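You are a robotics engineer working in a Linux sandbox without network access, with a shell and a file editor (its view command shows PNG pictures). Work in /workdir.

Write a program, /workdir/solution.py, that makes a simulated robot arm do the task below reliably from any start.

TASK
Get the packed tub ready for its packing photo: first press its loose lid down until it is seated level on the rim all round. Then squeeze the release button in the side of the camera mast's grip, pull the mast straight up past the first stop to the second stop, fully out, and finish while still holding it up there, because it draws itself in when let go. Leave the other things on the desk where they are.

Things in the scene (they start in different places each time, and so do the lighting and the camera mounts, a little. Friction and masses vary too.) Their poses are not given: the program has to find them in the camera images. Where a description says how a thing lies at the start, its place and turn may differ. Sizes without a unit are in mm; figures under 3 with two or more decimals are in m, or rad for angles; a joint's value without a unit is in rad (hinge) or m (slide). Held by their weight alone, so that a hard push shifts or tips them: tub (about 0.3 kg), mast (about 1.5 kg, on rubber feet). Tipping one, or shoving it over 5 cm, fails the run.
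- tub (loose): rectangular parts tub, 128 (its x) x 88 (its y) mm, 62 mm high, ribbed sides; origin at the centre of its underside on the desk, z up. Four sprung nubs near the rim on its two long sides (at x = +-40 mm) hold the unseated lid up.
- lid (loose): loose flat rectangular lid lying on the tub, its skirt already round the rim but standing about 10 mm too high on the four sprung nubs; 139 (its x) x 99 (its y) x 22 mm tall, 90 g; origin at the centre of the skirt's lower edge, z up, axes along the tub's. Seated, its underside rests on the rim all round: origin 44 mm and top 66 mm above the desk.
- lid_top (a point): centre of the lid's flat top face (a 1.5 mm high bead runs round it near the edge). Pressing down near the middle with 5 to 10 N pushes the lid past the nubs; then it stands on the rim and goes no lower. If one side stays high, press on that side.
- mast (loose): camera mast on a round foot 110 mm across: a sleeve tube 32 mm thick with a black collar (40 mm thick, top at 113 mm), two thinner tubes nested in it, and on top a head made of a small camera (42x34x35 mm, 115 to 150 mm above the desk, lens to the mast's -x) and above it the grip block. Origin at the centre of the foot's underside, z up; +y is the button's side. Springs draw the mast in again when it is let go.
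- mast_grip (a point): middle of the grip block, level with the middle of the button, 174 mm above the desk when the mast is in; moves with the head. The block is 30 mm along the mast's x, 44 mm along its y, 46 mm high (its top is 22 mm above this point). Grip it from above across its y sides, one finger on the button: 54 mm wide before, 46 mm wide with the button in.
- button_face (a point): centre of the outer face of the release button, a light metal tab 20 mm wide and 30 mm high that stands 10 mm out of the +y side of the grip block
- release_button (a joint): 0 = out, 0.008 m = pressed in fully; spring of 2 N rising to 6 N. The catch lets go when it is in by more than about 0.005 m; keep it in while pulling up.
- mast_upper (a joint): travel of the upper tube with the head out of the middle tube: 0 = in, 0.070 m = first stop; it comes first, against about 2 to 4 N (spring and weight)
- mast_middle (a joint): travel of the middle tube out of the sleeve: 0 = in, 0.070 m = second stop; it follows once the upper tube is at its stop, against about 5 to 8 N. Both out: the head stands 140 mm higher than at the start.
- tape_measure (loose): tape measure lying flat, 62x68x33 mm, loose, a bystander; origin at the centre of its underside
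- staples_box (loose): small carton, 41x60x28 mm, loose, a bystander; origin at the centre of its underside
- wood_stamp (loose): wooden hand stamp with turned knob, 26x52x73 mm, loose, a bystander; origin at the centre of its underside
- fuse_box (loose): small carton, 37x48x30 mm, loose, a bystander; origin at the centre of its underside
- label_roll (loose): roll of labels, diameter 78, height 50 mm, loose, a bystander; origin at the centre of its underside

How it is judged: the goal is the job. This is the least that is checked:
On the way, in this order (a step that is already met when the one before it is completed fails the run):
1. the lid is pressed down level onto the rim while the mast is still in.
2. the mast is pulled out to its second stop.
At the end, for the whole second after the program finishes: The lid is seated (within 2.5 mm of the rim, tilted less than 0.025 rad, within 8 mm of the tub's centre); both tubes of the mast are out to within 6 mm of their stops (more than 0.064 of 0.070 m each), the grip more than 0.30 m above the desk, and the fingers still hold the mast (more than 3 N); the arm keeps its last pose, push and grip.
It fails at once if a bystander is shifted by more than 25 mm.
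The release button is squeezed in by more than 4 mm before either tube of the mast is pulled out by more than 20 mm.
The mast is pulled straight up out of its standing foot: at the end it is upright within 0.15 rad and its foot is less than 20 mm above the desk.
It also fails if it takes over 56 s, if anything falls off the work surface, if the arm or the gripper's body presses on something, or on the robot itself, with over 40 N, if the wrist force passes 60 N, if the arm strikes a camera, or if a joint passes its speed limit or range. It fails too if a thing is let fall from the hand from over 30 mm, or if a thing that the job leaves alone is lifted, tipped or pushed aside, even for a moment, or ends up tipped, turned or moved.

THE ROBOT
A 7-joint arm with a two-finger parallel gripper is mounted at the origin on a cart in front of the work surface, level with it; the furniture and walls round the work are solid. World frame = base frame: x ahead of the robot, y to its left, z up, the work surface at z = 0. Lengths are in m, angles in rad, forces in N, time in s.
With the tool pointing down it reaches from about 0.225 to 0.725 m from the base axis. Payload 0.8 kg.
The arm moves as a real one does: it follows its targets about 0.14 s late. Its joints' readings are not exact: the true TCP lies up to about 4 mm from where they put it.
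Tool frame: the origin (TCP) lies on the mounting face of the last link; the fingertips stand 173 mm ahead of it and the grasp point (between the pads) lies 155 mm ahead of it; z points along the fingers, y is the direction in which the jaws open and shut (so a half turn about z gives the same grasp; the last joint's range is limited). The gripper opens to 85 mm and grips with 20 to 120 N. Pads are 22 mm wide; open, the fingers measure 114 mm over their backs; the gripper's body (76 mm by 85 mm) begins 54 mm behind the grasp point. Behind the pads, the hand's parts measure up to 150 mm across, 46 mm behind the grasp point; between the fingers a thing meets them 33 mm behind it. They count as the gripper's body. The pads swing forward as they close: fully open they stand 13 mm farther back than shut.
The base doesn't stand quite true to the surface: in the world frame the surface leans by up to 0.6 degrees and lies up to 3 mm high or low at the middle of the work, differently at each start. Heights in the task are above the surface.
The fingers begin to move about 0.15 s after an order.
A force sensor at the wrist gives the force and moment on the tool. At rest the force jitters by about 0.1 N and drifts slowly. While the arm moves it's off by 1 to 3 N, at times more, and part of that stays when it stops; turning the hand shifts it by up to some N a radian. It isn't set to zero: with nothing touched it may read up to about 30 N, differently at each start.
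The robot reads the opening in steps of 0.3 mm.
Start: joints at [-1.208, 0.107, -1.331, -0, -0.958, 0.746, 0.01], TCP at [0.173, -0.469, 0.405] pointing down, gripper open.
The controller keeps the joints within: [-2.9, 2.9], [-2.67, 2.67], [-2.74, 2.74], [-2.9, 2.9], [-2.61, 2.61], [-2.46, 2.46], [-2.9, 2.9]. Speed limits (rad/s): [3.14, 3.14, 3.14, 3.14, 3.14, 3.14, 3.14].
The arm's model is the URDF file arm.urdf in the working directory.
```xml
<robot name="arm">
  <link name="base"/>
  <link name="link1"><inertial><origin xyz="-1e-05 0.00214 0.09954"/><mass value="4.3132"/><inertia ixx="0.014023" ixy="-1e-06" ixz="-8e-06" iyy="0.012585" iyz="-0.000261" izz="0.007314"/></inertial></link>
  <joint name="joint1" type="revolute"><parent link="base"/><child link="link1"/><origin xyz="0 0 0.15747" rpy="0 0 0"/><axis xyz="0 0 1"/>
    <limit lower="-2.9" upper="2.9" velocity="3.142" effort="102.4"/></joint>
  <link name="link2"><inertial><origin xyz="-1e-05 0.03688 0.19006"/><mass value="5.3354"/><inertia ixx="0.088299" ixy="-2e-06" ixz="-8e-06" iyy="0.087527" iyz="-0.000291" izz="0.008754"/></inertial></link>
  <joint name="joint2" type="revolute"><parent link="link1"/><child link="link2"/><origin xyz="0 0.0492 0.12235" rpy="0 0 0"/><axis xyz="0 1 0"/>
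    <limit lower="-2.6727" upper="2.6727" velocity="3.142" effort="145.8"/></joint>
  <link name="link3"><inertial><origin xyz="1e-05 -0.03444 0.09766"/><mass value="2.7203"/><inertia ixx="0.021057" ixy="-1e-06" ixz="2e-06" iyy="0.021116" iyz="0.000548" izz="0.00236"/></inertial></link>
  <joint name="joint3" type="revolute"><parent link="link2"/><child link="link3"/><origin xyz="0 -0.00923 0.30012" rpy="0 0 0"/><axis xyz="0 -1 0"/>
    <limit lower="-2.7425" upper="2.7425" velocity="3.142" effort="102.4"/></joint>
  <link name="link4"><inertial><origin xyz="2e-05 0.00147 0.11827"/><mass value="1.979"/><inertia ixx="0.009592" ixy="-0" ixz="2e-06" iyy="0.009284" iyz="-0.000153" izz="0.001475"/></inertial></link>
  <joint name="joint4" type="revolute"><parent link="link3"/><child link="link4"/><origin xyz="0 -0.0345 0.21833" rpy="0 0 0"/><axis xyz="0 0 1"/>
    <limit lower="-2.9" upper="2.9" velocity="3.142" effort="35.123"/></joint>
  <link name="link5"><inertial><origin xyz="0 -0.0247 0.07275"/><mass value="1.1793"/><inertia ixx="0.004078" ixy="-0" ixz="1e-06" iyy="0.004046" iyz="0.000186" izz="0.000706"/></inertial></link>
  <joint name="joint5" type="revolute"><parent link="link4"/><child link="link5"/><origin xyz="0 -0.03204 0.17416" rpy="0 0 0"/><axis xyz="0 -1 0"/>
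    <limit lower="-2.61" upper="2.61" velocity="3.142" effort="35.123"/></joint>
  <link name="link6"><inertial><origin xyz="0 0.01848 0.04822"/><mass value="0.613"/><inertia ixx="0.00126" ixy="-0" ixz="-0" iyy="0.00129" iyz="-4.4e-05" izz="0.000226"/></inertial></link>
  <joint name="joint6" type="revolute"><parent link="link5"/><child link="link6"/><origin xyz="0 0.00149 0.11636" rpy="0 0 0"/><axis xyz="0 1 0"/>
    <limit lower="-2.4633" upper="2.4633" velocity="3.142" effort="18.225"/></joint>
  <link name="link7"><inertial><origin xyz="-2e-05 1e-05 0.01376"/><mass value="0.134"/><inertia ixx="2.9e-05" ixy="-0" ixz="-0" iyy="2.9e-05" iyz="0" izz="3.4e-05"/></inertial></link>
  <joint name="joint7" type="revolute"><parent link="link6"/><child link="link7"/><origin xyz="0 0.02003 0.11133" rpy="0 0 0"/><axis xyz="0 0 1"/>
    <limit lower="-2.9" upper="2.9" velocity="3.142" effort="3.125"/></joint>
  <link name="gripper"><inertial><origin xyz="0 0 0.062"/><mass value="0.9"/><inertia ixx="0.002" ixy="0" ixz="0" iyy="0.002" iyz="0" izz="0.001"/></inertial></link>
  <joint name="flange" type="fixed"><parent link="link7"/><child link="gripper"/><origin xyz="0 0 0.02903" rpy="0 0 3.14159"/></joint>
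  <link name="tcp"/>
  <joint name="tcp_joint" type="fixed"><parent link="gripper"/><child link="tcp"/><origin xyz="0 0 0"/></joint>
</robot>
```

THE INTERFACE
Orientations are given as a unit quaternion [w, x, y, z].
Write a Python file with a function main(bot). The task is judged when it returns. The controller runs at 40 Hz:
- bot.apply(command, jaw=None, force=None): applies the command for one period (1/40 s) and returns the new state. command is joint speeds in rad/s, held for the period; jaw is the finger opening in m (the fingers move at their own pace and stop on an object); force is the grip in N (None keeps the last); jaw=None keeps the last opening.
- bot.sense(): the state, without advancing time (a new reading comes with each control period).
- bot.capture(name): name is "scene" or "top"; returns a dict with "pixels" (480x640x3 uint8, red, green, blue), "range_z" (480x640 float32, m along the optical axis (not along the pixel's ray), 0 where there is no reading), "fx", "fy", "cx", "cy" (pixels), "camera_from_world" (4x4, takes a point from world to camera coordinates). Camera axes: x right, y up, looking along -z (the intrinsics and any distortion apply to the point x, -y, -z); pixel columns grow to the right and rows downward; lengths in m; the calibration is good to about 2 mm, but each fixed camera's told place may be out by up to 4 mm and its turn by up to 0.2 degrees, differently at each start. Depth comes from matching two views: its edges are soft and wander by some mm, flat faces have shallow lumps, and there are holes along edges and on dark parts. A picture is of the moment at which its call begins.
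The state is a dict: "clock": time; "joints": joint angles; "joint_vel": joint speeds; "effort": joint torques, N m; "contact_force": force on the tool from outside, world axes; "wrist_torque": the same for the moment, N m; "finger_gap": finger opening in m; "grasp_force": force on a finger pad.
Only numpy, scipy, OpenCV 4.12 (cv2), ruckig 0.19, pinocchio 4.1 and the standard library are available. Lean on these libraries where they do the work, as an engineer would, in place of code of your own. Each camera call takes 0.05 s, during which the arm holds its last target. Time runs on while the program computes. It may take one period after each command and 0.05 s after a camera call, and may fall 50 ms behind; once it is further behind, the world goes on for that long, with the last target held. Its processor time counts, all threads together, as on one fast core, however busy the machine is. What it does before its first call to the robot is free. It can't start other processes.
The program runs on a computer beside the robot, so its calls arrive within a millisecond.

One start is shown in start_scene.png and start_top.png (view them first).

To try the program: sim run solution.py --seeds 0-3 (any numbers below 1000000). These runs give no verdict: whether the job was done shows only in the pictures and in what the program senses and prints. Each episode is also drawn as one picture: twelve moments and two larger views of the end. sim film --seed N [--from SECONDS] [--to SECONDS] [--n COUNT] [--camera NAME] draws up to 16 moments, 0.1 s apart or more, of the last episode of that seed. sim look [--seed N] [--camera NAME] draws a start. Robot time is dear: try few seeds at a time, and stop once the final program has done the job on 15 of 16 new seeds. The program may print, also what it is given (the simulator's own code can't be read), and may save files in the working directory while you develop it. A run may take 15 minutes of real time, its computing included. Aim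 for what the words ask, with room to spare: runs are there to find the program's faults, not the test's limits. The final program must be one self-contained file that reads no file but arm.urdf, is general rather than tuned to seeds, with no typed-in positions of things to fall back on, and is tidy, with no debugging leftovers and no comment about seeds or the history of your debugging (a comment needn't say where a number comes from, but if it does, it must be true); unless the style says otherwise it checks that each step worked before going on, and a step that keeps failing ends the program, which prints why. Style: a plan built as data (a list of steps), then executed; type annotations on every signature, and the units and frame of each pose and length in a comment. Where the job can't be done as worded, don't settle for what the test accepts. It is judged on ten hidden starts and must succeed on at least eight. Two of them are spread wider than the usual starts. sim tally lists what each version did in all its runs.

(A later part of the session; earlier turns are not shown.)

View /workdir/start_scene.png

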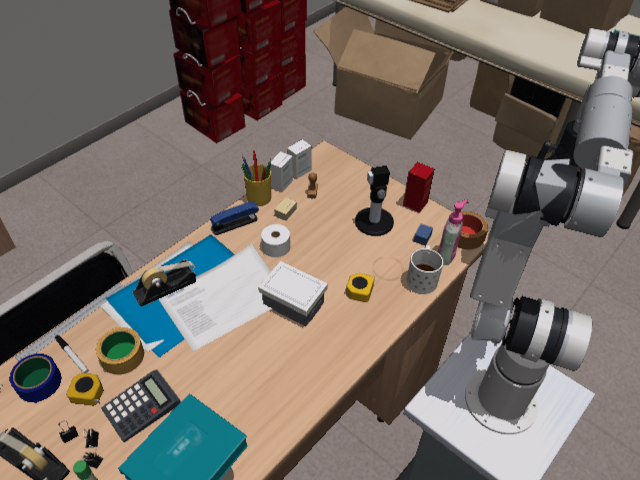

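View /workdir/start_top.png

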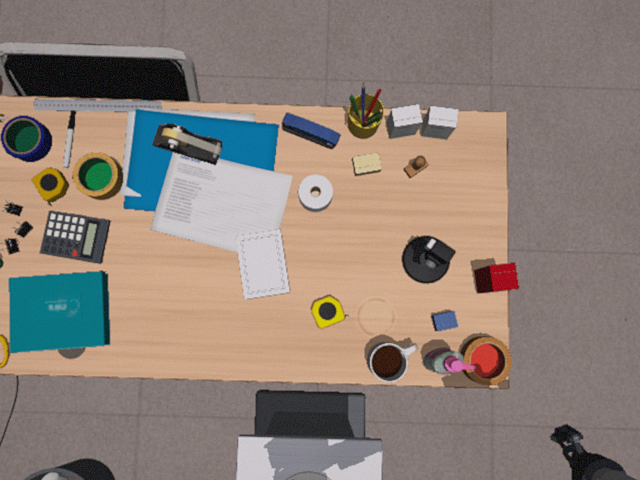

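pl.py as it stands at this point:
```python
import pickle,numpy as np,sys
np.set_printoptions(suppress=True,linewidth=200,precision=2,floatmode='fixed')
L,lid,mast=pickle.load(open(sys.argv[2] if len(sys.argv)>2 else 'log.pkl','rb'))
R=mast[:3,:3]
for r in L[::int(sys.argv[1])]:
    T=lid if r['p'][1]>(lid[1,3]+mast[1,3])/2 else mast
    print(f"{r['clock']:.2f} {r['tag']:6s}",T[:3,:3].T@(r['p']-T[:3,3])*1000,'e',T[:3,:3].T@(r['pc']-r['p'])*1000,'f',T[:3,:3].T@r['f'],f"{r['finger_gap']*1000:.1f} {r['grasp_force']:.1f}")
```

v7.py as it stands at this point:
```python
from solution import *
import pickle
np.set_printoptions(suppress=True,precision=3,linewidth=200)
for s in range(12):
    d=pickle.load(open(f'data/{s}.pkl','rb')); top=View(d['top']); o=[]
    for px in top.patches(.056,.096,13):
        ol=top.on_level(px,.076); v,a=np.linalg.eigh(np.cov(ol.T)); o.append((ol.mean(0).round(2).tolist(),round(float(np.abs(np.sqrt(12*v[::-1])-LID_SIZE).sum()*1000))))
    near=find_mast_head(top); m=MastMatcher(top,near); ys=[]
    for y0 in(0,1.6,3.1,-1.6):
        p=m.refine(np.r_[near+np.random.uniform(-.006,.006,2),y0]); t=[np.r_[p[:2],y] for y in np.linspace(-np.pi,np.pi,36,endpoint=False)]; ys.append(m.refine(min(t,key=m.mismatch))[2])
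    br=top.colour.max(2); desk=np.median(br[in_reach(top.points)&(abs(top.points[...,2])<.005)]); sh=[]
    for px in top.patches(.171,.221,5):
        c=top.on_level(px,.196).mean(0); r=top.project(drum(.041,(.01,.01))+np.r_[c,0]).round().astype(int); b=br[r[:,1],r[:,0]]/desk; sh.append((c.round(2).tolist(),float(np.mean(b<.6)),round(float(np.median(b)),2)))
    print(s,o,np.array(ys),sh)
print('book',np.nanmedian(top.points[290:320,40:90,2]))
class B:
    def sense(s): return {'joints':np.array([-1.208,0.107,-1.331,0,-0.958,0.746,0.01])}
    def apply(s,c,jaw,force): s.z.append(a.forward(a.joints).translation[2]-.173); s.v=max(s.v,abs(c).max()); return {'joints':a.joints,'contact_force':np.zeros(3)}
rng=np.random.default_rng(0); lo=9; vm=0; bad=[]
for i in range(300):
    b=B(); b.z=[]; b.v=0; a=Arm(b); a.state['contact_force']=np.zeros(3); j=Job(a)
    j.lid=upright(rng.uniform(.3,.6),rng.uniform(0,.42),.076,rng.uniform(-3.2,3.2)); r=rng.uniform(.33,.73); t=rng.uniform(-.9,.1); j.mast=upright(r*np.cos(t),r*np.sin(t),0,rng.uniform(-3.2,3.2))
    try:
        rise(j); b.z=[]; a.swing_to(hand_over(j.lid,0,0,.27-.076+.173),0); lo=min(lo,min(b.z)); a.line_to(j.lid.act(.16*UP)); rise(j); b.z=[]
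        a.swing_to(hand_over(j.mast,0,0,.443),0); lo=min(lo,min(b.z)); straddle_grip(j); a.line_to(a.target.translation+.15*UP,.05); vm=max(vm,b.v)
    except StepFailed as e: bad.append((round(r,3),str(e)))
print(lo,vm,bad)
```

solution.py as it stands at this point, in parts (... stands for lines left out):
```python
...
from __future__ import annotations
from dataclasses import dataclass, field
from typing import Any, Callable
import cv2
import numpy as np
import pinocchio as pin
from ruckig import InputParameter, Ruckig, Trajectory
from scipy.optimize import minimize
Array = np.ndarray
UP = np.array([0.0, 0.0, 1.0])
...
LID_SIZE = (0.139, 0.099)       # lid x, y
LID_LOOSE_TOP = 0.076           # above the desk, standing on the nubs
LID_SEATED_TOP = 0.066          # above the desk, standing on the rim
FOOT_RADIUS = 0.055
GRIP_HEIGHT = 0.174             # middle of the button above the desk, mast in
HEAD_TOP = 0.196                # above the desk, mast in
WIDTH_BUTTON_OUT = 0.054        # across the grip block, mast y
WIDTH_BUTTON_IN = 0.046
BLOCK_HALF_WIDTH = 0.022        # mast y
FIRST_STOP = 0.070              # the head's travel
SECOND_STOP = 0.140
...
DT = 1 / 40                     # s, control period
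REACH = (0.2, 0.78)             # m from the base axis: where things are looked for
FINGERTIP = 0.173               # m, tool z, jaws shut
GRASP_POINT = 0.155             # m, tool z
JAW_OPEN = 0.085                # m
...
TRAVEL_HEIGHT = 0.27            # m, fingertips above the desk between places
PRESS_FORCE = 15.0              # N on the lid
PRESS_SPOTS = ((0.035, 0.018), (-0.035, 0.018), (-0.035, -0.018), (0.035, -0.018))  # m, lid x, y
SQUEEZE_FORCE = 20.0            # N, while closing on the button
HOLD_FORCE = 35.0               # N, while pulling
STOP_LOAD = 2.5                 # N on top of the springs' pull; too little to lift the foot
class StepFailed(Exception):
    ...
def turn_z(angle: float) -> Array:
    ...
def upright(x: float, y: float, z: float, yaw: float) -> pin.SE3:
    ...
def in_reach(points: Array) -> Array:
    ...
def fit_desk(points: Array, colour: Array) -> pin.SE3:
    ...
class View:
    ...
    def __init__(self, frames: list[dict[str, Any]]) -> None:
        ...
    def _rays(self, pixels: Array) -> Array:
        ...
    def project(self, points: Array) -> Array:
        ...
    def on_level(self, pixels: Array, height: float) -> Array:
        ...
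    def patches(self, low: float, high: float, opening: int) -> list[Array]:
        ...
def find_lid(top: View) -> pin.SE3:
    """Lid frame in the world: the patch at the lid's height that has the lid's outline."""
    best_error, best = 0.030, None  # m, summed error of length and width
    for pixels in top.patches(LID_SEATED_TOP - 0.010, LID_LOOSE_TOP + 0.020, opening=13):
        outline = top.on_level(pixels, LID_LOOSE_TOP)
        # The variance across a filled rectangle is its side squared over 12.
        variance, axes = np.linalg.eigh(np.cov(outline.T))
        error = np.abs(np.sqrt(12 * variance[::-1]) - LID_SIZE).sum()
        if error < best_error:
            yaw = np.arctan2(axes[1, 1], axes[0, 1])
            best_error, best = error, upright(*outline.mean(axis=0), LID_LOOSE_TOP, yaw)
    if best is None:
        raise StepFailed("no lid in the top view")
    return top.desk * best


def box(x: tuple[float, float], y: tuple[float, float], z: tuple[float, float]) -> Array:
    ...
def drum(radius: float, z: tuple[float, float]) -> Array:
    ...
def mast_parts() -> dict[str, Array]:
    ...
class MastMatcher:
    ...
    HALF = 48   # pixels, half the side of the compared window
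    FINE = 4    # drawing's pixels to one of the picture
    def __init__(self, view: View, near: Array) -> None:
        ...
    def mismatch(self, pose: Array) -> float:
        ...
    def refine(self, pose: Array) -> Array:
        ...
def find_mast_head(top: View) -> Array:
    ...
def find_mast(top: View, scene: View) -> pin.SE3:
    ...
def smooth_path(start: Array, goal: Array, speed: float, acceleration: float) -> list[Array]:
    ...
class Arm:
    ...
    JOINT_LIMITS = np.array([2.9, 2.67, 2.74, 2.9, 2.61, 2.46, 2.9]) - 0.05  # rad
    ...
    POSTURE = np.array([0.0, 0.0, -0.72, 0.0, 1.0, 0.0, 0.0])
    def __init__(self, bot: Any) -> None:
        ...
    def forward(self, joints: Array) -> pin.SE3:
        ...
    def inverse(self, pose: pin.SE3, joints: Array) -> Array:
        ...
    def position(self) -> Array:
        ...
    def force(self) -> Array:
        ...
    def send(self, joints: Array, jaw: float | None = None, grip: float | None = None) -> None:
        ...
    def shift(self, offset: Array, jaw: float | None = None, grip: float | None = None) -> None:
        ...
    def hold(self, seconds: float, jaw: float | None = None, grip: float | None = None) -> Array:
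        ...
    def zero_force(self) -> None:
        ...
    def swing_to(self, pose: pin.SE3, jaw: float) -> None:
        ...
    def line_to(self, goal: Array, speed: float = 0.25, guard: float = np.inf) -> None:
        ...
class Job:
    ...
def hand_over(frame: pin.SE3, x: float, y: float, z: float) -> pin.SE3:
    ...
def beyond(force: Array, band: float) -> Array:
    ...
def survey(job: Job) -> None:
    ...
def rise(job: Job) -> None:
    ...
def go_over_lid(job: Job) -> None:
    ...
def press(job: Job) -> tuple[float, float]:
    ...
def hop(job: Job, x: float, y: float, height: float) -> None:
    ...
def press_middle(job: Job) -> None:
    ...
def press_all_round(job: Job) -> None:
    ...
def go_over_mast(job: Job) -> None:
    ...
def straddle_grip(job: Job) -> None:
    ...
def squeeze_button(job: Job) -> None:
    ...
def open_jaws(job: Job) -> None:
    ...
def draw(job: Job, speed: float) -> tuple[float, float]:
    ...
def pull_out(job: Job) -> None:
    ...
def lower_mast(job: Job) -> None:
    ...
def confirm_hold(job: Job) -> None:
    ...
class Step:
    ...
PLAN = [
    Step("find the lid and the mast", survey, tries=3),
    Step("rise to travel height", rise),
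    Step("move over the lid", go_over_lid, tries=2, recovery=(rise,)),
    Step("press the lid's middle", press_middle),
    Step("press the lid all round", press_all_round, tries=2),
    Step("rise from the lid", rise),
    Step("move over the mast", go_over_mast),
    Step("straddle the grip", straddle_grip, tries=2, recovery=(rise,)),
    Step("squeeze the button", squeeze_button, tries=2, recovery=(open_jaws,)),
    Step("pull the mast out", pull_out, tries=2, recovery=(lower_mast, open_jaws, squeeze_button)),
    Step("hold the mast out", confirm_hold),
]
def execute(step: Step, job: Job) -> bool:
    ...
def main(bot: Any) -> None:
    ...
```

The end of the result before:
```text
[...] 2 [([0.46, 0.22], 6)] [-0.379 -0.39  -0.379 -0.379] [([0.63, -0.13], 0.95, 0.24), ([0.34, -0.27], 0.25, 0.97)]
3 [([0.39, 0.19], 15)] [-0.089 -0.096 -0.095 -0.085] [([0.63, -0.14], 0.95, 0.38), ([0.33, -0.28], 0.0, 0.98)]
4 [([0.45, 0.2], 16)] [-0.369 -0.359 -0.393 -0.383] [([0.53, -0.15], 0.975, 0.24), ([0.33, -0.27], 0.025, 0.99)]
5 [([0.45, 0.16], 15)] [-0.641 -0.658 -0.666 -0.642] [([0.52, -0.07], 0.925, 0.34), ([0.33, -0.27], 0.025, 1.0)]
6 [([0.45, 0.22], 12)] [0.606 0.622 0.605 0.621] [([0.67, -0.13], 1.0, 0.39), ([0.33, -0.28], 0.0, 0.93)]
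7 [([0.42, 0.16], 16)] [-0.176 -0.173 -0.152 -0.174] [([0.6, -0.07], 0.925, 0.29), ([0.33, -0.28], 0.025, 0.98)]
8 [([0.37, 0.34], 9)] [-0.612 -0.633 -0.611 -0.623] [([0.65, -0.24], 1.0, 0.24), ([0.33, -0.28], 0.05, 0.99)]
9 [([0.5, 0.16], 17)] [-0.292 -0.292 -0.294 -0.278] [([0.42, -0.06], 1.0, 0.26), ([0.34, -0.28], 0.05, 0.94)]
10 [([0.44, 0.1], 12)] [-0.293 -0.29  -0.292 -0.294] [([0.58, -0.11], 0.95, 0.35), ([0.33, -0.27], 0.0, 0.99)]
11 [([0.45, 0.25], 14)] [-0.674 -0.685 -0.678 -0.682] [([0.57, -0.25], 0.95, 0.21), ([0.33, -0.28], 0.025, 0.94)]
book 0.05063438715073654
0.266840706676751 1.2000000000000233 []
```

```bash
cd /workdir; sed -i 's/top.patches(LID_SEATED_TOP - 0.010,/top.patches(LID_LOOSE_TOP - 0.016,/; s/best_error, best = 0.030, None/best_error, best = 0.045, None/' solution.py; sed -i 's/patches(.056/patches(.060/; s/range(300)/range(1)/' v7.py; OMP_NUM_THREADS=1 python3 v7.py | cut -c1-30; rm logs/*; cat solution.py harness.py > dev.py; sim run dev.py --seeds 11-13
```

```text
0 [([0.47, 0.14], 15)] [-0.829
1 [([0.48, 0.17], 22)] [0.21  
2 [([0.46, 0.22], 9)] [-0.388 
3 [([0.39, 0.19], 19)] [-0.088
4 [([0.45, 0.2], 21)] [-0.385 
5 [([0.45, 0.16], 17)] [-0.639
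6 [([0.45, 0.22], 16)] [0.603 
7 [([0.42, 0.16], 20)] [-0.174
8 [([0.37, 0.34], 12)] [-0.627
9 [([0.5, 0.16], 21)] [-0.291 
10 [([0.44, 0.1], 15)] [-0.295
11 [([0.45, 0.25], 18)] [-0.68
book 0.05063438715073654
0.266840706676751 1.2000000000
seed 11: ran (41.34 s, 0.74 s of it while the program computed)
  peaks (forces smoothed over 0.04 s; joint_speed as a share of its limit): {'wrist_N': 14.68, 'joint_speed': 0.38}
  printed:
    lid seated: sunk 9.3 mm, tilt 0.001 rad, give 0.3 mm
    mast held out: travel 140.8 mm, pull 12.9 N, grip 37 N
    done
    TAG 570_253 lid [0.446 0.252 0.071] level -9.1 held [  2.9   7.6 342.7] side [array([2.6, 2.1, 7.5]), array([ 2.7,  2.7, 12.8])] gap 0.043722 end [ -1.1   0.7 140.8] [  0.   -0.2 -12.2]
seed 12: ran (38.25 s, 0.62 s of it while the program computed)
  peaks (forces smoothed over 0.04 s; joint_speed as a share of its limit): {'wrist_N': 14.3, 'joint_speed': 0.38}
  printed:
    lid seated: sunk 9.4 mm, tilt 0.005 rad, give 0.4 mm
    mast held out: travel 140.8 mm, pull 11.0 N, grip 37 N
    done
    TAG 531_031 lid [0.495 0.205 0.073] level -7.0 held [  0.    1.7 336.3] side [array([ 1. ,  1.8, 11.8]), array([ 3.6,  2.8, 11.7])] gap 0.043722 end [  0.7  -0.  140.6] [-0.1  0.8 -8. ]
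seed 13: ran (36.25 s, 0.65 s of it while the program computed)
  peaks (forces smoothed over 0.04 s; joint_speed as a share of its limit): {'wrist_N': 14.36, 'joint_speed': 0.38}
  printed:
    lid seated: sunk 9.3 mm, tilt 0.004 rad, give 0.4 mm
    mast held out: travel 140.7 mm, pull 10.0 N, grip 37 N
    done
    TAG 541_149 lid [0.45  0.213 0.074] level -6.4 held [  0.8   3.5 331.2] side [array([ 2.2,  2.1, 10.2]), array([ 2.9,  1.7, 11.9])] gap 0.043722 end [6.000e-01 1.000e-01 1.406e+02] [-0.9  0.7 -7.4]
seed 11 drawn, picture: /workdir/pics/film_20_11.png
seed 12 drawn, picture: /workdir/pics/film_20_12.png
seed 13 drawn, picture: /workdir/pics/film_20_13.png
3 run
```

```bash
cd /workdir; python3 pl.py 5 logs/570_253.pkl | cut -c1-130 | awk '$1>19.5 && $1<35.5'; python3 pl.py 6 logs/531_031.pkl | grep squeeze
```

```text
19.54 press_all_round [ 31.47 -21.79 179.80] e [ 3.53  3.79 -9.87] f [0.35 0.08 0.06] 0.0 0.0
19.67 press_all_round [ 31.60 -21.65 179.62] e [ 3.40  3.65 -9.68] f [ 0.05 -0.06  0.11] 0.0 0.0
19.79 press_all_round [ 31.58 -21.58 179.55] e [ 3.42  3.58 -9.99] f [-0.07  0.03 -0.05] 0.0 0.0
19.92 press_all_round [ 31.59 -21.59 179.38] e [  3.41   3.59 -11.69] f [-0.14  0.28  0.18] 0.0 0.0
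20.04 press_all_round [ 31.70 -21.84 178.54] e [  3.30   3.84 -12.73] f [ 0.15  0.38 -0.05] 0.0 0.0
20.17 press_all_round [ 31.85 -21.71 176.09] e [  3.15   3.71 -12.15] f [-0.12 -0.02 -0.44] 0.0 0.0
20.29 press_all_round [ 31.86 -21.79 173.88] e [  3.14   3.79 -11.78] f [0.24 0.07 0.53] 0.0 0.0
20.42 press_all_round [ 31.86 -21.84 171.86] e [  3.14   3.84 -11.61] f [-0.31  0.30 -0.13] 0.0 0.0
20.54 press_all_round [ 31.96 -21.95 169.90] e [  3.04   3.95 -11.52] f [ 0.47 -0.26 -0.22] 0.0 0.0
20.67 press_all_round [ 31.93 -21.97 168.00] e [  3.07   3.97 -11.50] f [ 0.21  0.38 -0.06] 0.0 0.0
20.79 press_all_round [ 31.90 -22.00 166.12] e [  3.11   4.00 -11.49] f [ 0.47  0.10 -0.01] 0.0 0.0
20.92 press_all_round [ 31.89 -22.04 164.23] e [  3.11   4.04 -11.47] f [ 0.50  0.23 -0.05] 0.0 0.0
21.04 press_all_round [ 31.79 -22.14 163.97] e [  3.21   4.14 -12.62] f [1.15 1.34 8.10] 0.0 4.2
21.17 press_all_round [ 31.77 -22.15 163.94] e [  3.23   4.15 -13.36] f [ 1.97  2.11 11.35] 0.0 5.6
21.29 press_all_round [ 31.79 -22.15 163.91] e [  3.21   4.15 -13.70] f [ 2.19  2.54 13.11] 0.0 6.5
21.42 rise   [ 31.80 -22.15 163.90] e [  3.19   4.15 -13.35] f [ 2.46  2.73 14.20] 0.0 7.0
21.54 rise   [ 31.79 -22.13 163.93] e [ 3.18  4.15 -5.84] f [ 2.06  2.21 12.90] 0.0 6.5
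21.67 rise   [ 32.90 -20.52 165.54] e [ 1.99  2.59 14.53] f [ 1.10 -0.37 -1.75] 0.0 0.0
21.79 rise   [ 33.38 -19.70 185.95] e [ 1.41  1.84 24.60] f [ 0.62  0.42 -0.90] 0.0 0.0
21.92 rise   [ 33.06 -19.95 216.71] e [ 1.62  2.16 25.09] f [ 0.20 -3.23  0.64] 0.0 0.0
22.04 rise   [ 33.24 -19.41 247.93] e [ 1.32  1.71 25.11] f [ 0.56 -1.10 -0.52] 0.0 0.0
22.17 rise   [ 33.47 -18.90 279.38] e [ 0.98  1.27 24.91] f [1.12 0.69 2.26] 0.0 0.0
22.29 rise   [ 33.70 -18.33 310.73] e [ 0.64  0.77 24.59] f [ 0.34 -0.15 -2.85] 0.0 0.0
22.42 rise   [ 33.88 -17.84 341.65] e [ 0.38  0.35 18.71] f [ 0.04 -0.74 -1.45] 0.0 0.0
22.54 rise   [ 34.01 -17.44 366.73] e [ 0.21 -0.03  4.45] f [-0.74 -0.70 -0.32] 0.0 0.0
22.67 rise   [ 34.17 -17.17 378.22] e [ 0.04 -0.30 -5.86] f [ 0.47  0.88 -0.28] 0.0 0.0
22.79 go_over_mast [ 34.04 -17.33 380.36] e [-2.85 -0.24 -7.74] f [ 0.09  0.25 -0.04] 0.0 0.0
22.92 go_over_mast [ 30.45 -17.94 383.38] e [-18.50   2.21  -9.75] f [1.61 0.36 0.34] 13.2 0.0
23.04 go_over_mast [ 10.53 -15.56 384.49] e [-35.60  13.46 -10.11] f [ 3.60 -1.80  0.54] 31.9 0.0
23.17 go_over_mast [-25.86  -1.88 384.23] e [-50.34  32.09  -9.55] f [ 3.01 -2.15 -0.83] 50.7 0.0
23.29 go_over_mast [-76.41  29.62 384.26] e [-57.91  53.81  -9.71] f [-1.30 -2.42 -1.20] 68.7 0.0
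23.42 go_over_mast [-133.88   81.46  383.72] e [-53.14  68.49  -9.66] f [ 0.57 -2.41 -1.00] 84.3 0.0
23.54 go_over_mast [-186.70  147.39  382.98] e [-43.00  77.93  -9.75] f [-1.91 -5.12 -3.38] 85.0 0.0
23.67 go_over_mast [-131.88  171.03  456.99] e [ 54.79 -64.81  -9.81] f [-0.58 -0.42 -0.35] 85.0 0.0
23.79 go_over_mast [-77.87 109.30 455.71] e [ 38.60 -54.85  -9.94] f [ 0.63 -0.33  0.31] 85.0 0.0
23.92 go_over_mast [-39.61  56.97 454.29] e [ 25.36 -36.34 -10.17] f [ 0.11 -1.20  0.37] 85.0 0.0
24.04 go_over_mast [-14.38  22.00 452.57] e [ 12.81 -15.41  -9.47] f [ 1.75 -0.52 -1.72] 85.0 0.0
24.17 go_over_mast [ -1.91   6.64 450.77] e [ 1.91 -1.64 -7.77] f [ 0.10 -1.38 -1.19] 85.0 0.0
24.29 go_over_mast [ -0.17   5.88 453.02] e [  0.17  -0.88 -10.02] f [-0.31 -1.12 -0.32] 85.0 0.0
24.42 go_over_mast [  0.16   5.77 454.16] e [ -0.16  -0.77 -11.16] f [-0.34 -0.09 -0.08] 85.0 0.0
24.54 straddle_grip [ -0.01   6.16 453.93] e [  0.01  -1.16 -11.35] f [-0.60 -0.09  0.09] 85.0 0.0
24.67 straddle_grip [  0.27   5.75 454.02] e [ -0.27  -0.75 -17.82] f [-1.75 -1.37 -0.39] 85.0 0.0
24.79 straddle_grip [  0.86   5.67 449.54] e [ -0.86  -0.67 -23.30] f [-0.36 -1.22  2.04] 85.0 0.0
24.92 straddle_grip [  0.56   5.22 438.37] e [ -0.56  -0.22 -22.13] f [-0.25 -0.58 -0.34] 85.0 0.0
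25.04 straddle_grip [  0.75   5.10 429.69] e [ -0.75  -0.10 -23.45] f [ 0.64 -0.21 -0.20] 85.0 0.0
25.17 straddle_grip [  0.95   5.11 418.77] e [ -0.95  -0.11 -22.53] f [ 0.06 -0.05 -0.01] 85.0 0.0
25.29 straddle_grip [  1.23   5.17 408.16] e [ -1.23  -0.17 -21.92] f [-0.25 -1.63 -0.26] 85.0 0.0
25.42 straddle_grip [  1.49   5.25 398.14] e [ -1.49  -0.25 -21.90] f [-0.23 -0.82 -0.80] 85.0 0.0
25.54 straddle_grip [  1.69   5.30 387.96] e [ -1.69  -0.30 -21.72] f [-1.41 -1.38  0.77] 85.0 0.0
25.67 straddle_grip [  1.89   5.38 377.94] e [ -1.89  -0.38 -21.70] f [-1.25 -0.07 -0.47] 85.0 0.0
25.79 straddle_grip [  2.10   5.43 367.87] e [ -2.10  -0.43 -21.63] f [-0.66  0.63  1.03] 85.0 0.0
25.92 straddle_grip [  2.29   5.50 357.86] e [ -2.29  -0.50 -21.61] f [-0.59 -0.27 -0.33] 85.0 0.0
26.04 straddle_grip [  2.44   5.55 347.94] e [ -2.44  -0.55 -18.41] f [-0.34 -0.48 -1.14] 85.0 0.0
26.17 squeeze_button [  2.30   5.51 340.98] e [ -2.30  -0.51 -11.98] f [-0.30 -0.09  0.11] 85.0 0.0
26.29 squeeze_button [  2.67   5.60 340.93] e [ -2.67  -0.60 -11.93] f [-0.10 -1.08 -0.11] 85.0 0.0
26.42 squeeze_button [  2.64   5.60 340.52] e [ -2.64  -0.60 -11.52] f [-0.10 -0.75 -0.00] 85.0 0.0
26.54 squeeze_button [  2.68   5.61 340.96] e [ -2.68  -0.61 -11.96] f [-0.03 -0.49  0.25] 85.0 0.0
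26.67 squeeze_button [  2.59   5.48 340.50] e [ -2.59  -0.48 -11.50] f [ 0.02  0.10 -0.17] 85.0 0.0
26.79 squeeze_button [  2.60   5.54 340.66] e [ -2.60  -0.52 -11.66] f [ 0.19  0.40 -0.00] 82.2 0.0
26.92 squeeze_button [  2.57   5.47 340.47] e [ -2.57  -0.45 -11.47] f [-0.02  0.30 -0.32] 78.4 0.0
27.04 squeeze_button [  2.60   5.52 340.64] e [ -2.60  -0.49 -11.64] f [ 0.06  0.23 -0.13] 74.6 0.0
27.17 squeeze_button [  2.57   5.50 340.50] e [ -2.57  -0.47 -11.50] f [-0.16  0.35 -0.22] 71.1 0.0
27.29 squeeze_button [  2.60   5.50 340.57] e [ -2.60  -0.47 -11.57] f [ 0.06  0.31 -0.17] 68.7 0.0
27.42 squeeze_button [  2.57   5.69 340.67] e [ -2.57  -0.63 -11.67] f [-0.05  0.90 -0.05] 67.3 0.2
27.54 squeeze_button [  2.60   5.98 340.92] e [ -2.60  -0.54 -11.92] f [-0.26  1.58  0.50] 65.9 0.6
27.67 squeeze_button [  2.58   6.18 341.07] e [ -2.58  -0.15 -12.07] f [-0.34  1.84  1.35] 65.2 0.9
27.79 squeeze_button [  2.51   6.49 341.02] e [ -2.51   0.27 -12.02] f [-0.56  1.63  1.18] 64.5 0.7
27.92 squeeze_button [  2.47   6.87 340.07] e [ -2.47   0.45 -11.07] f [0.46 1.39 0.86] 64.5 0.6
28.04 squeeze_button [  2.35   7.32 339.69] e [ -2.35   0.53 -10.69] f [-0.00  1.13  0.78] 63.8 0.5
28.17 squeeze_button [  2.29   7.72 339.47] e [ -2.29   0.43 -10.47] f [0.31 1.01 0.15] 63.5 0.3
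28.29 squeeze_button [  2.32   8.13 339.70] e [ -2.32   0.19 -10.70] f [-0.25  0.79 -0.18] 62.8 0.2
28.42 squeeze_button [  2.34   8.53 339.94] e [ -2.34  -0.05 -10.94] f [-0.21  0.90 -0.37] 61.8 0.3
28.54 squeeze_button [  2.34   8.97 340.21] e [ -2.34  -0.15 -11.21] f [-0.69  1.39 -0.24] 60.7 0.4
28.67 squeeze_button [  2.33   9.33 340.38] e [ -2.33  -0.14 -11.38] f [-0.64  0.95 -0.42] 60.0 0.4
28.79 squeeze_button [  2.39   9.68 340.54] e [ -2.39  -0.14 -11.54] f [-0.91  0.92  0.02] 59.3 0.4
28.92 squeeze_button [  2.41  10.05 340.64] e [ -2.41  -0.23 -11.64] f [-0.67  1.30  0.15] 58.6 0.4
29.04 squeeze_button [  2.52  10.39 340.68] e [ -2.52  -0.15 -11.68] f [-0.93  1.22  0.12] 57.6 0.4
29.17 squeeze_button [  2.59  10.74 340.67] e [ -2.59  -0.11 -11.67] f [-0.90  1.11  0.22] 56.9 0.4
29.29 squeeze_button [  2.65  11.08 340.69] e [ -2.65  -0.13 -11.69] f [-0.68  1.08  0.52] 56.6 0.4
29.42 squeeze_button [  2.68  11.44 340.74] e [ -2.68  -0.19 -11.74] f [-0.49  0.99  0.50] 55.5 0.4
29.54 squeeze_button [  2.67  11.79 340.76] e [ -2.67  -0.40 -11.76] f [-0.62  1.03  0.97] 54.8 0.5
29.67 squeeze_button [  2.71  11.72 340.90] e [ -2.71  -0.57 -11.90] f [-0.59  0.66  1.29] 54.1 1.9
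29.79 squeeze_button [  2.71  11.53 341.07] e [ -2.71  -1.02 -12.07] f [-0.53  0.11  1.92] 53.1 2.7
29.92 squeeze_button [  2.75  11.18 341.27] e [ -2.75  -1.36 -12.27] f [-0.82 -0.47  2.79] 52.0 3.6
30.04 squeeze_button [  2.92  10.48 341.50] e [ -2.92  -1.35 -12.50] f [-1.41 -0.75  3.89] 50.7 4.2
30.17 squeeze_button [  3.01   9.80 341.70] e [ -3.01  -1.37 -12.70] f [-2.02 -0.61  5.07] 49.3 4.8
30.29 squeeze_button [  2.93   9.15 341.85] e [ -2.93  -1.43 -12.85] f [-2.04 -0.68  5.52] 48.2 5.2
30.42 squeeze_button [  2.93   8.53 342.04] e [ -2.93  -1.25 -13.04] f [-2.22 -0.27  5.72] 47.2 5.7
30.54 squeeze_button [  2.94   8.06 342.19] e [ -2.94  -0.79 -13.19] f [-1.95 -0.23  6.32] 46.2 6.3
30.67 squeeze_button [  2.94   7.84 342.45] e [ -2.94  -0.63 -13.45] f [-2.37 -1.02  6.79] 45.1 14.4
30.79 squeeze_button [  2.94   7.74 342.60] e [ -2.94  -0.85 -13.60] f [-2.41 -0.95  7.04] 44.4 19.7
30.92 squeeze_button [  2.95   7.62 342.61] e [ -2.95  -0.93 -13.61] f [-2.37 -0.51  7.08] 44.4 19.6
31.04 squeeze_button [  2.92   7.58 342.70] e [ -2.92  -0.90 -13.70] f [-2.15 -0.57  7.51] 43.7 36.2
31.17 squeeze_button [  2.91   7.55 342.73] e [ -2.91  -0.87 -13.73] f [-2.56 -0.42  7.09] 43.7 36.2
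31.29 squeeze_button [  2.92   7.55 342.71] e [ -2.92  -0.87 -13.71] f [-2.45 -0.54  7.30] 43.7 36.2
31.42 squeeze_button [  2.92   7.56 342.72] e [ -2.92  -0.88 -13.72] f [-2.41 -0.37  7.14] 43.7 36.2
31.54 pull_out [  2.91   7.56 342.71] e [ -3.08  -0.87 -13.03] f [-2.45 -0.53  7.08] 43.7 36.2
31.67 pull_out [  2.83   7.52 342.77] e [ -3.21  -0.84 -11.52] f [-2.21 -0.48  5.23] 43.7 36.1
31.79 pull_out [  2.65   7.51 342.84] e [-3.17 -0.83 -9.25] f [-0.89 -0.29  2.55] 43.7 35.7
31.92 pull_out [  2.46   7.52 342.95] e [-2.98 -0.83 -6.23] f [ 1.39  0.53 -2.82] 43.7 35.6
32.04 pull_out [  2.18   7.50 344.47] e [-2.54 -0.79 -3.85] f [ 2.41  1.13 -4.31] 43.7 35.7
32.17 pull_out [  2.08   7.43 350.18] e [-2.25 -0.65 -4.87] f [ 2.48  1.02 -3.08] 43.7 35.7
32.29 pull_out [  2.05   7.42 356.07] e [-2.02 -0.64 -5.29] f [ 1.65  0.67 -3.90] 43.7 35.7
32.42 pull_out [  2.05   7.43 361.90] e [-1.83 -0.64 -4.96] f [ 2.08  0.08 -3.90] 43.7 35.7
32.54 pull_out [  2.07   7.42 368.26] e [-1.71 -0.63 -5.07] f [ 1.80  1.32 -4.86] 43.7 35.7
32.67 pull_out [  2.11   7.35 374.62] e [-1.59 -0.52 -5.19] f [ 2.26  0.32 -4.68] 43.7 35.7
32.79 pull_out [  2.14   7.32 380.91] e [-1.51 -0.45 -5.22] f [ 1.93  0.81 -4.22] 43.7 35.7
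32.92 pull_out [  2.17   7.32 387.15] e [-1.38 -0.39 -5.21] f [ 1.81  1.73 -5.19] 43.7 35.7
33.04 pull_out [  2.19   7.33 393.44] e [-1.27 -0.29 -5.25] f [ 0.76  0.95 -4.59] 43.7 35.7
33.17 pull_out [  2.21   7.30 399.68] e [-1.23 -0.24 -5.24] f [ 1.83  1.98 -4.33] 43.7 35.7
33.29 pull_out [  2.19   7.29 405.99] e [-1.11 -0.10 -5.30] f [ 2.04  1.60 -5.11] 43.7 35.7
33.42 pull_out [  2.19   7.28 412.27] e [-1.01  0.09 -5.33] f [ 1.45  2.56 -5.07] 43.7 35.7
33.54 pull_out [  2.25   7.43 417.00] e [-0.97  0.15 -3.81] f [ 2.13  1.73 -7.32] 43.7 36.2
33.67 pull_out [  2.25   7.41 423.61] e [-0.81  0.28 -4.17] f [ 1.47  2.14 -7.23] 43.7 36.2
33.79 pull_out [  2.22   7.34 430.59] e [-0.71  0.51 -4.91] f [ 1.65  1.62 -8.11] 43.7 36.3
33.92 pull_out [  2.13   7.48 436.92] e [-0.48  0.50 -4.98] f [ 1.61  1.97 -7.33] 43.7 36.3
34.04 pull_out [  2.09   7.51 443.27] e [-0.35  0.63 -5.08] f [ 1.80  0.96 -7.99] 43.7 36.2
34.17 pull_out [  2.03   7.65 449.54] e [-0.13  0.53 -5.11] f [ 1.24  1.35 -8.79] 43.7 36.2
34.29 pull_out [  1.98   7.66 455.97] e [-0.02  0.57 -5.28] f [ 1.24  1.30 -8.03] 43.7 36.2
34.42 pull_out [  1.87   7.67 462.44] e [ 0.15  0.62 -6.46] f [ 0.12  1.51 -7.79] 43.7 36.2
34.54 pull_out [  1.72   7.66 468.05] e [ 0.30  0.69 -8.34] f [ 1.01  1.25 -6.94] 43.7 36.3
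34.67 pull_out [  1.58   7.68 472.06] e [ 0.46  0.70 -9.87] f [ 0.54  0.87 -8.43] 43.7 36.3
34.79 pull_out [  1.59   7.70 474.67] e [  0.46   0.76 -10.86] f [ 1.12  1.49 -8.18] 43.7 36.3
34.92 pull_out [  1.73   7.83 475.76] e [  0.37   0.70 -10.81] f [ 1.48  0.97 -7.95] 43.7 36.4
35.04 pull_out [  1.85   7.91 476.66] e [  0.30   0.66 -10.80] f [ 0.81  1.28 -7.88] 43.7 36.4
35.17 pull_out [  1.91   7.97 477.51] e [  0.27   0.65 -10.97] f [ 0.61  1.03 -8.13] 43.7 36.4
35.29 pull_out [  1.93   7.99 478.17] e [  0.24   0.67 -11.12] f [ 0.90  0.95 -7.79] 43.7 36.4
35.42 pull_out [  1.91   8.05 478.70] e [  0.29   0.63 -11.15] f [ 0.63  0.55 -8.29] 43.7 36.4
24.30 squeeze_button [  0.08   4.78 334.86] e [-0.08  0.22 -5.86] f [-0.35 -0.80 -0.55] 85.0 0.0
24.45 squeeze_button [  0.50   4.60 334.71] e [-0.50  0.40 -5.71] f [ 0.51 -0.09  0.29] 85.0 0.0
24.60 squeeze_button [  0.37   4.62 334.40] e [-0.37  0.38 -5.40] f [ 0.13 -0.50  0.23] 85.0 0.0
24.75 squeeze_button [  0.38   4.62 334.33] e [-0.38  0.38 -5.33] f [-0.01  0.31  0.25] 85.0 0.0
24.90 squeeze_button [  0.36   4.63 334.30] e [-0.36  0.38 -5.30] f [ 0.06  0.26 -0.06] 82.9 0.0
25.05 squeeze_button [  0.34   4.66 334.29] e [-0.34  0.34 -5.29] f [ 0.05  0.17 -0.05] 78.4 0.0
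25.20 squeeze_button [  0.32   4.66 334.25] e [-0.32  0.35 -5.25] f [ 0.12  0.20 -0.22] 73.9 0.0
25.35 squeeze_button [  0.33   4.66 334.27] e [-0.33  0.34 -5.27] f [ 0.06 -0.07 -0.33] 69.4 0.0
25.50 squeeze_button [  0.34   4.63 334.30] e [-0.34  0.38 -5.30] f [-0.18  0.17 -0.14] 67.7 0.0
25.65 squeeze_button [  0.33   4.65 334.28] e [-0.33  0.35 -5.28] f [ 0.01  0.19 -0.04] 65.9 0.0
25.80 squeeze_button [  0.33   4.66 334.27] e [-0.33  0.35 -5.27] f [-0.12  0.23 -0.07] 64.5 0.0
25.95 squeeze_button [  0.34   4.66 334.30] e [-0.34  0.35 -5.30] f [-0.07  0.17 -0.17] 62.8 0.0
26.10 squeeze_button [  0.34   4.66 334.29] e [-0.34  0.35 -5.29] f [ 0.05  0.24 -0.20] 61.1 0.0
26.25 squeeze_button [  0.33   4.65 334.28] e [-0.33  0.36 -5.28] f [-0.12  0.19 -0.17] 59.3 0.0
26.40 squeeze_button [  0.33   4.65 334.27] e [-0.33  0.36 -5.27] f [-0.20  0.31 -0.25] 57.9 0.0
26.55 squeeze_button [  0.33   4.70 334.32] e [-0.33  0.31 -5.32] f [-0.07  0.39  0.09] 56.2 0.2
26.70 squeeze_button [  0.37   5.08 334.48] e [-0.37 -0.17 -5.48] f [-0.27  1.82  1.52] 54.5 0.7
26.85 squeeze_button [  0.37   4.90 334.67] e [-0.37  0.30 -5.67] f [-0.29  0.91  2.06] 53.4 2.1
27.00 squeeze_button [  0.37   4.76 334.76] e [-0.37  0.05 -5.76] f [-0.35  0.58  2.15] 52.7 2.5
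27.15 squeeze_button [  0.30   4.33 334.97] e [-0.30 -0.23 -5.97] f [-0.47  0.22  3.08] 51.7 3.2
27.30 squeeze_button [  0.23   3.63 335.19] e [-0.23 -0.28 -6.19] f [-0.29  0.07  5.32] 50.0 3.9
27.45 squeeze_button [  0.16   2.90 335.39] e [-0.16 -0.27 -6.39] f [-0.49  0.61  7.21] 48.6 4.6
27.60 squeeze_button [  0.08   2.21 335.61] e [-0.08  0.17 -6.61] f [-0.78  0.45  8.49] 46.8 5.4
27.75 squeeze_button [  0.04   1.83 335.84] e [-0.04  0.58 -6.84] f [-0.88  0.26  9.26] 45.5 8.7
27.90 squeeze_button [  0.02   1.72 336.13] e [-0.02  0.68 -7.13] f [-0.96 -0.31 10.32] 44.4 19.0
28.05 squeeze_button [  0.05   1.68 336.33] e [-0.05  0.71 -7.33] f [-0.78 -0.33  8.84] 43.7 35.8
28.20 squeeze_button [  0.04   1.65 336.25] e [-0.04  0.74 -7.25] f [-0.77 -0.33 11.39] 43.7 36.0
28.35 squeeze_button [  0.01   1.64 336.27] e [-0.01  0.75 -7.27] f [-0.75 -0.41 10.98] 43.7 36.0
28.50 squeeze_button [  0.01   1.64 336.27] e [-0.01  0.75 -7.27] f [-0.90 -0.38 10.94] 43.7 36.0
```

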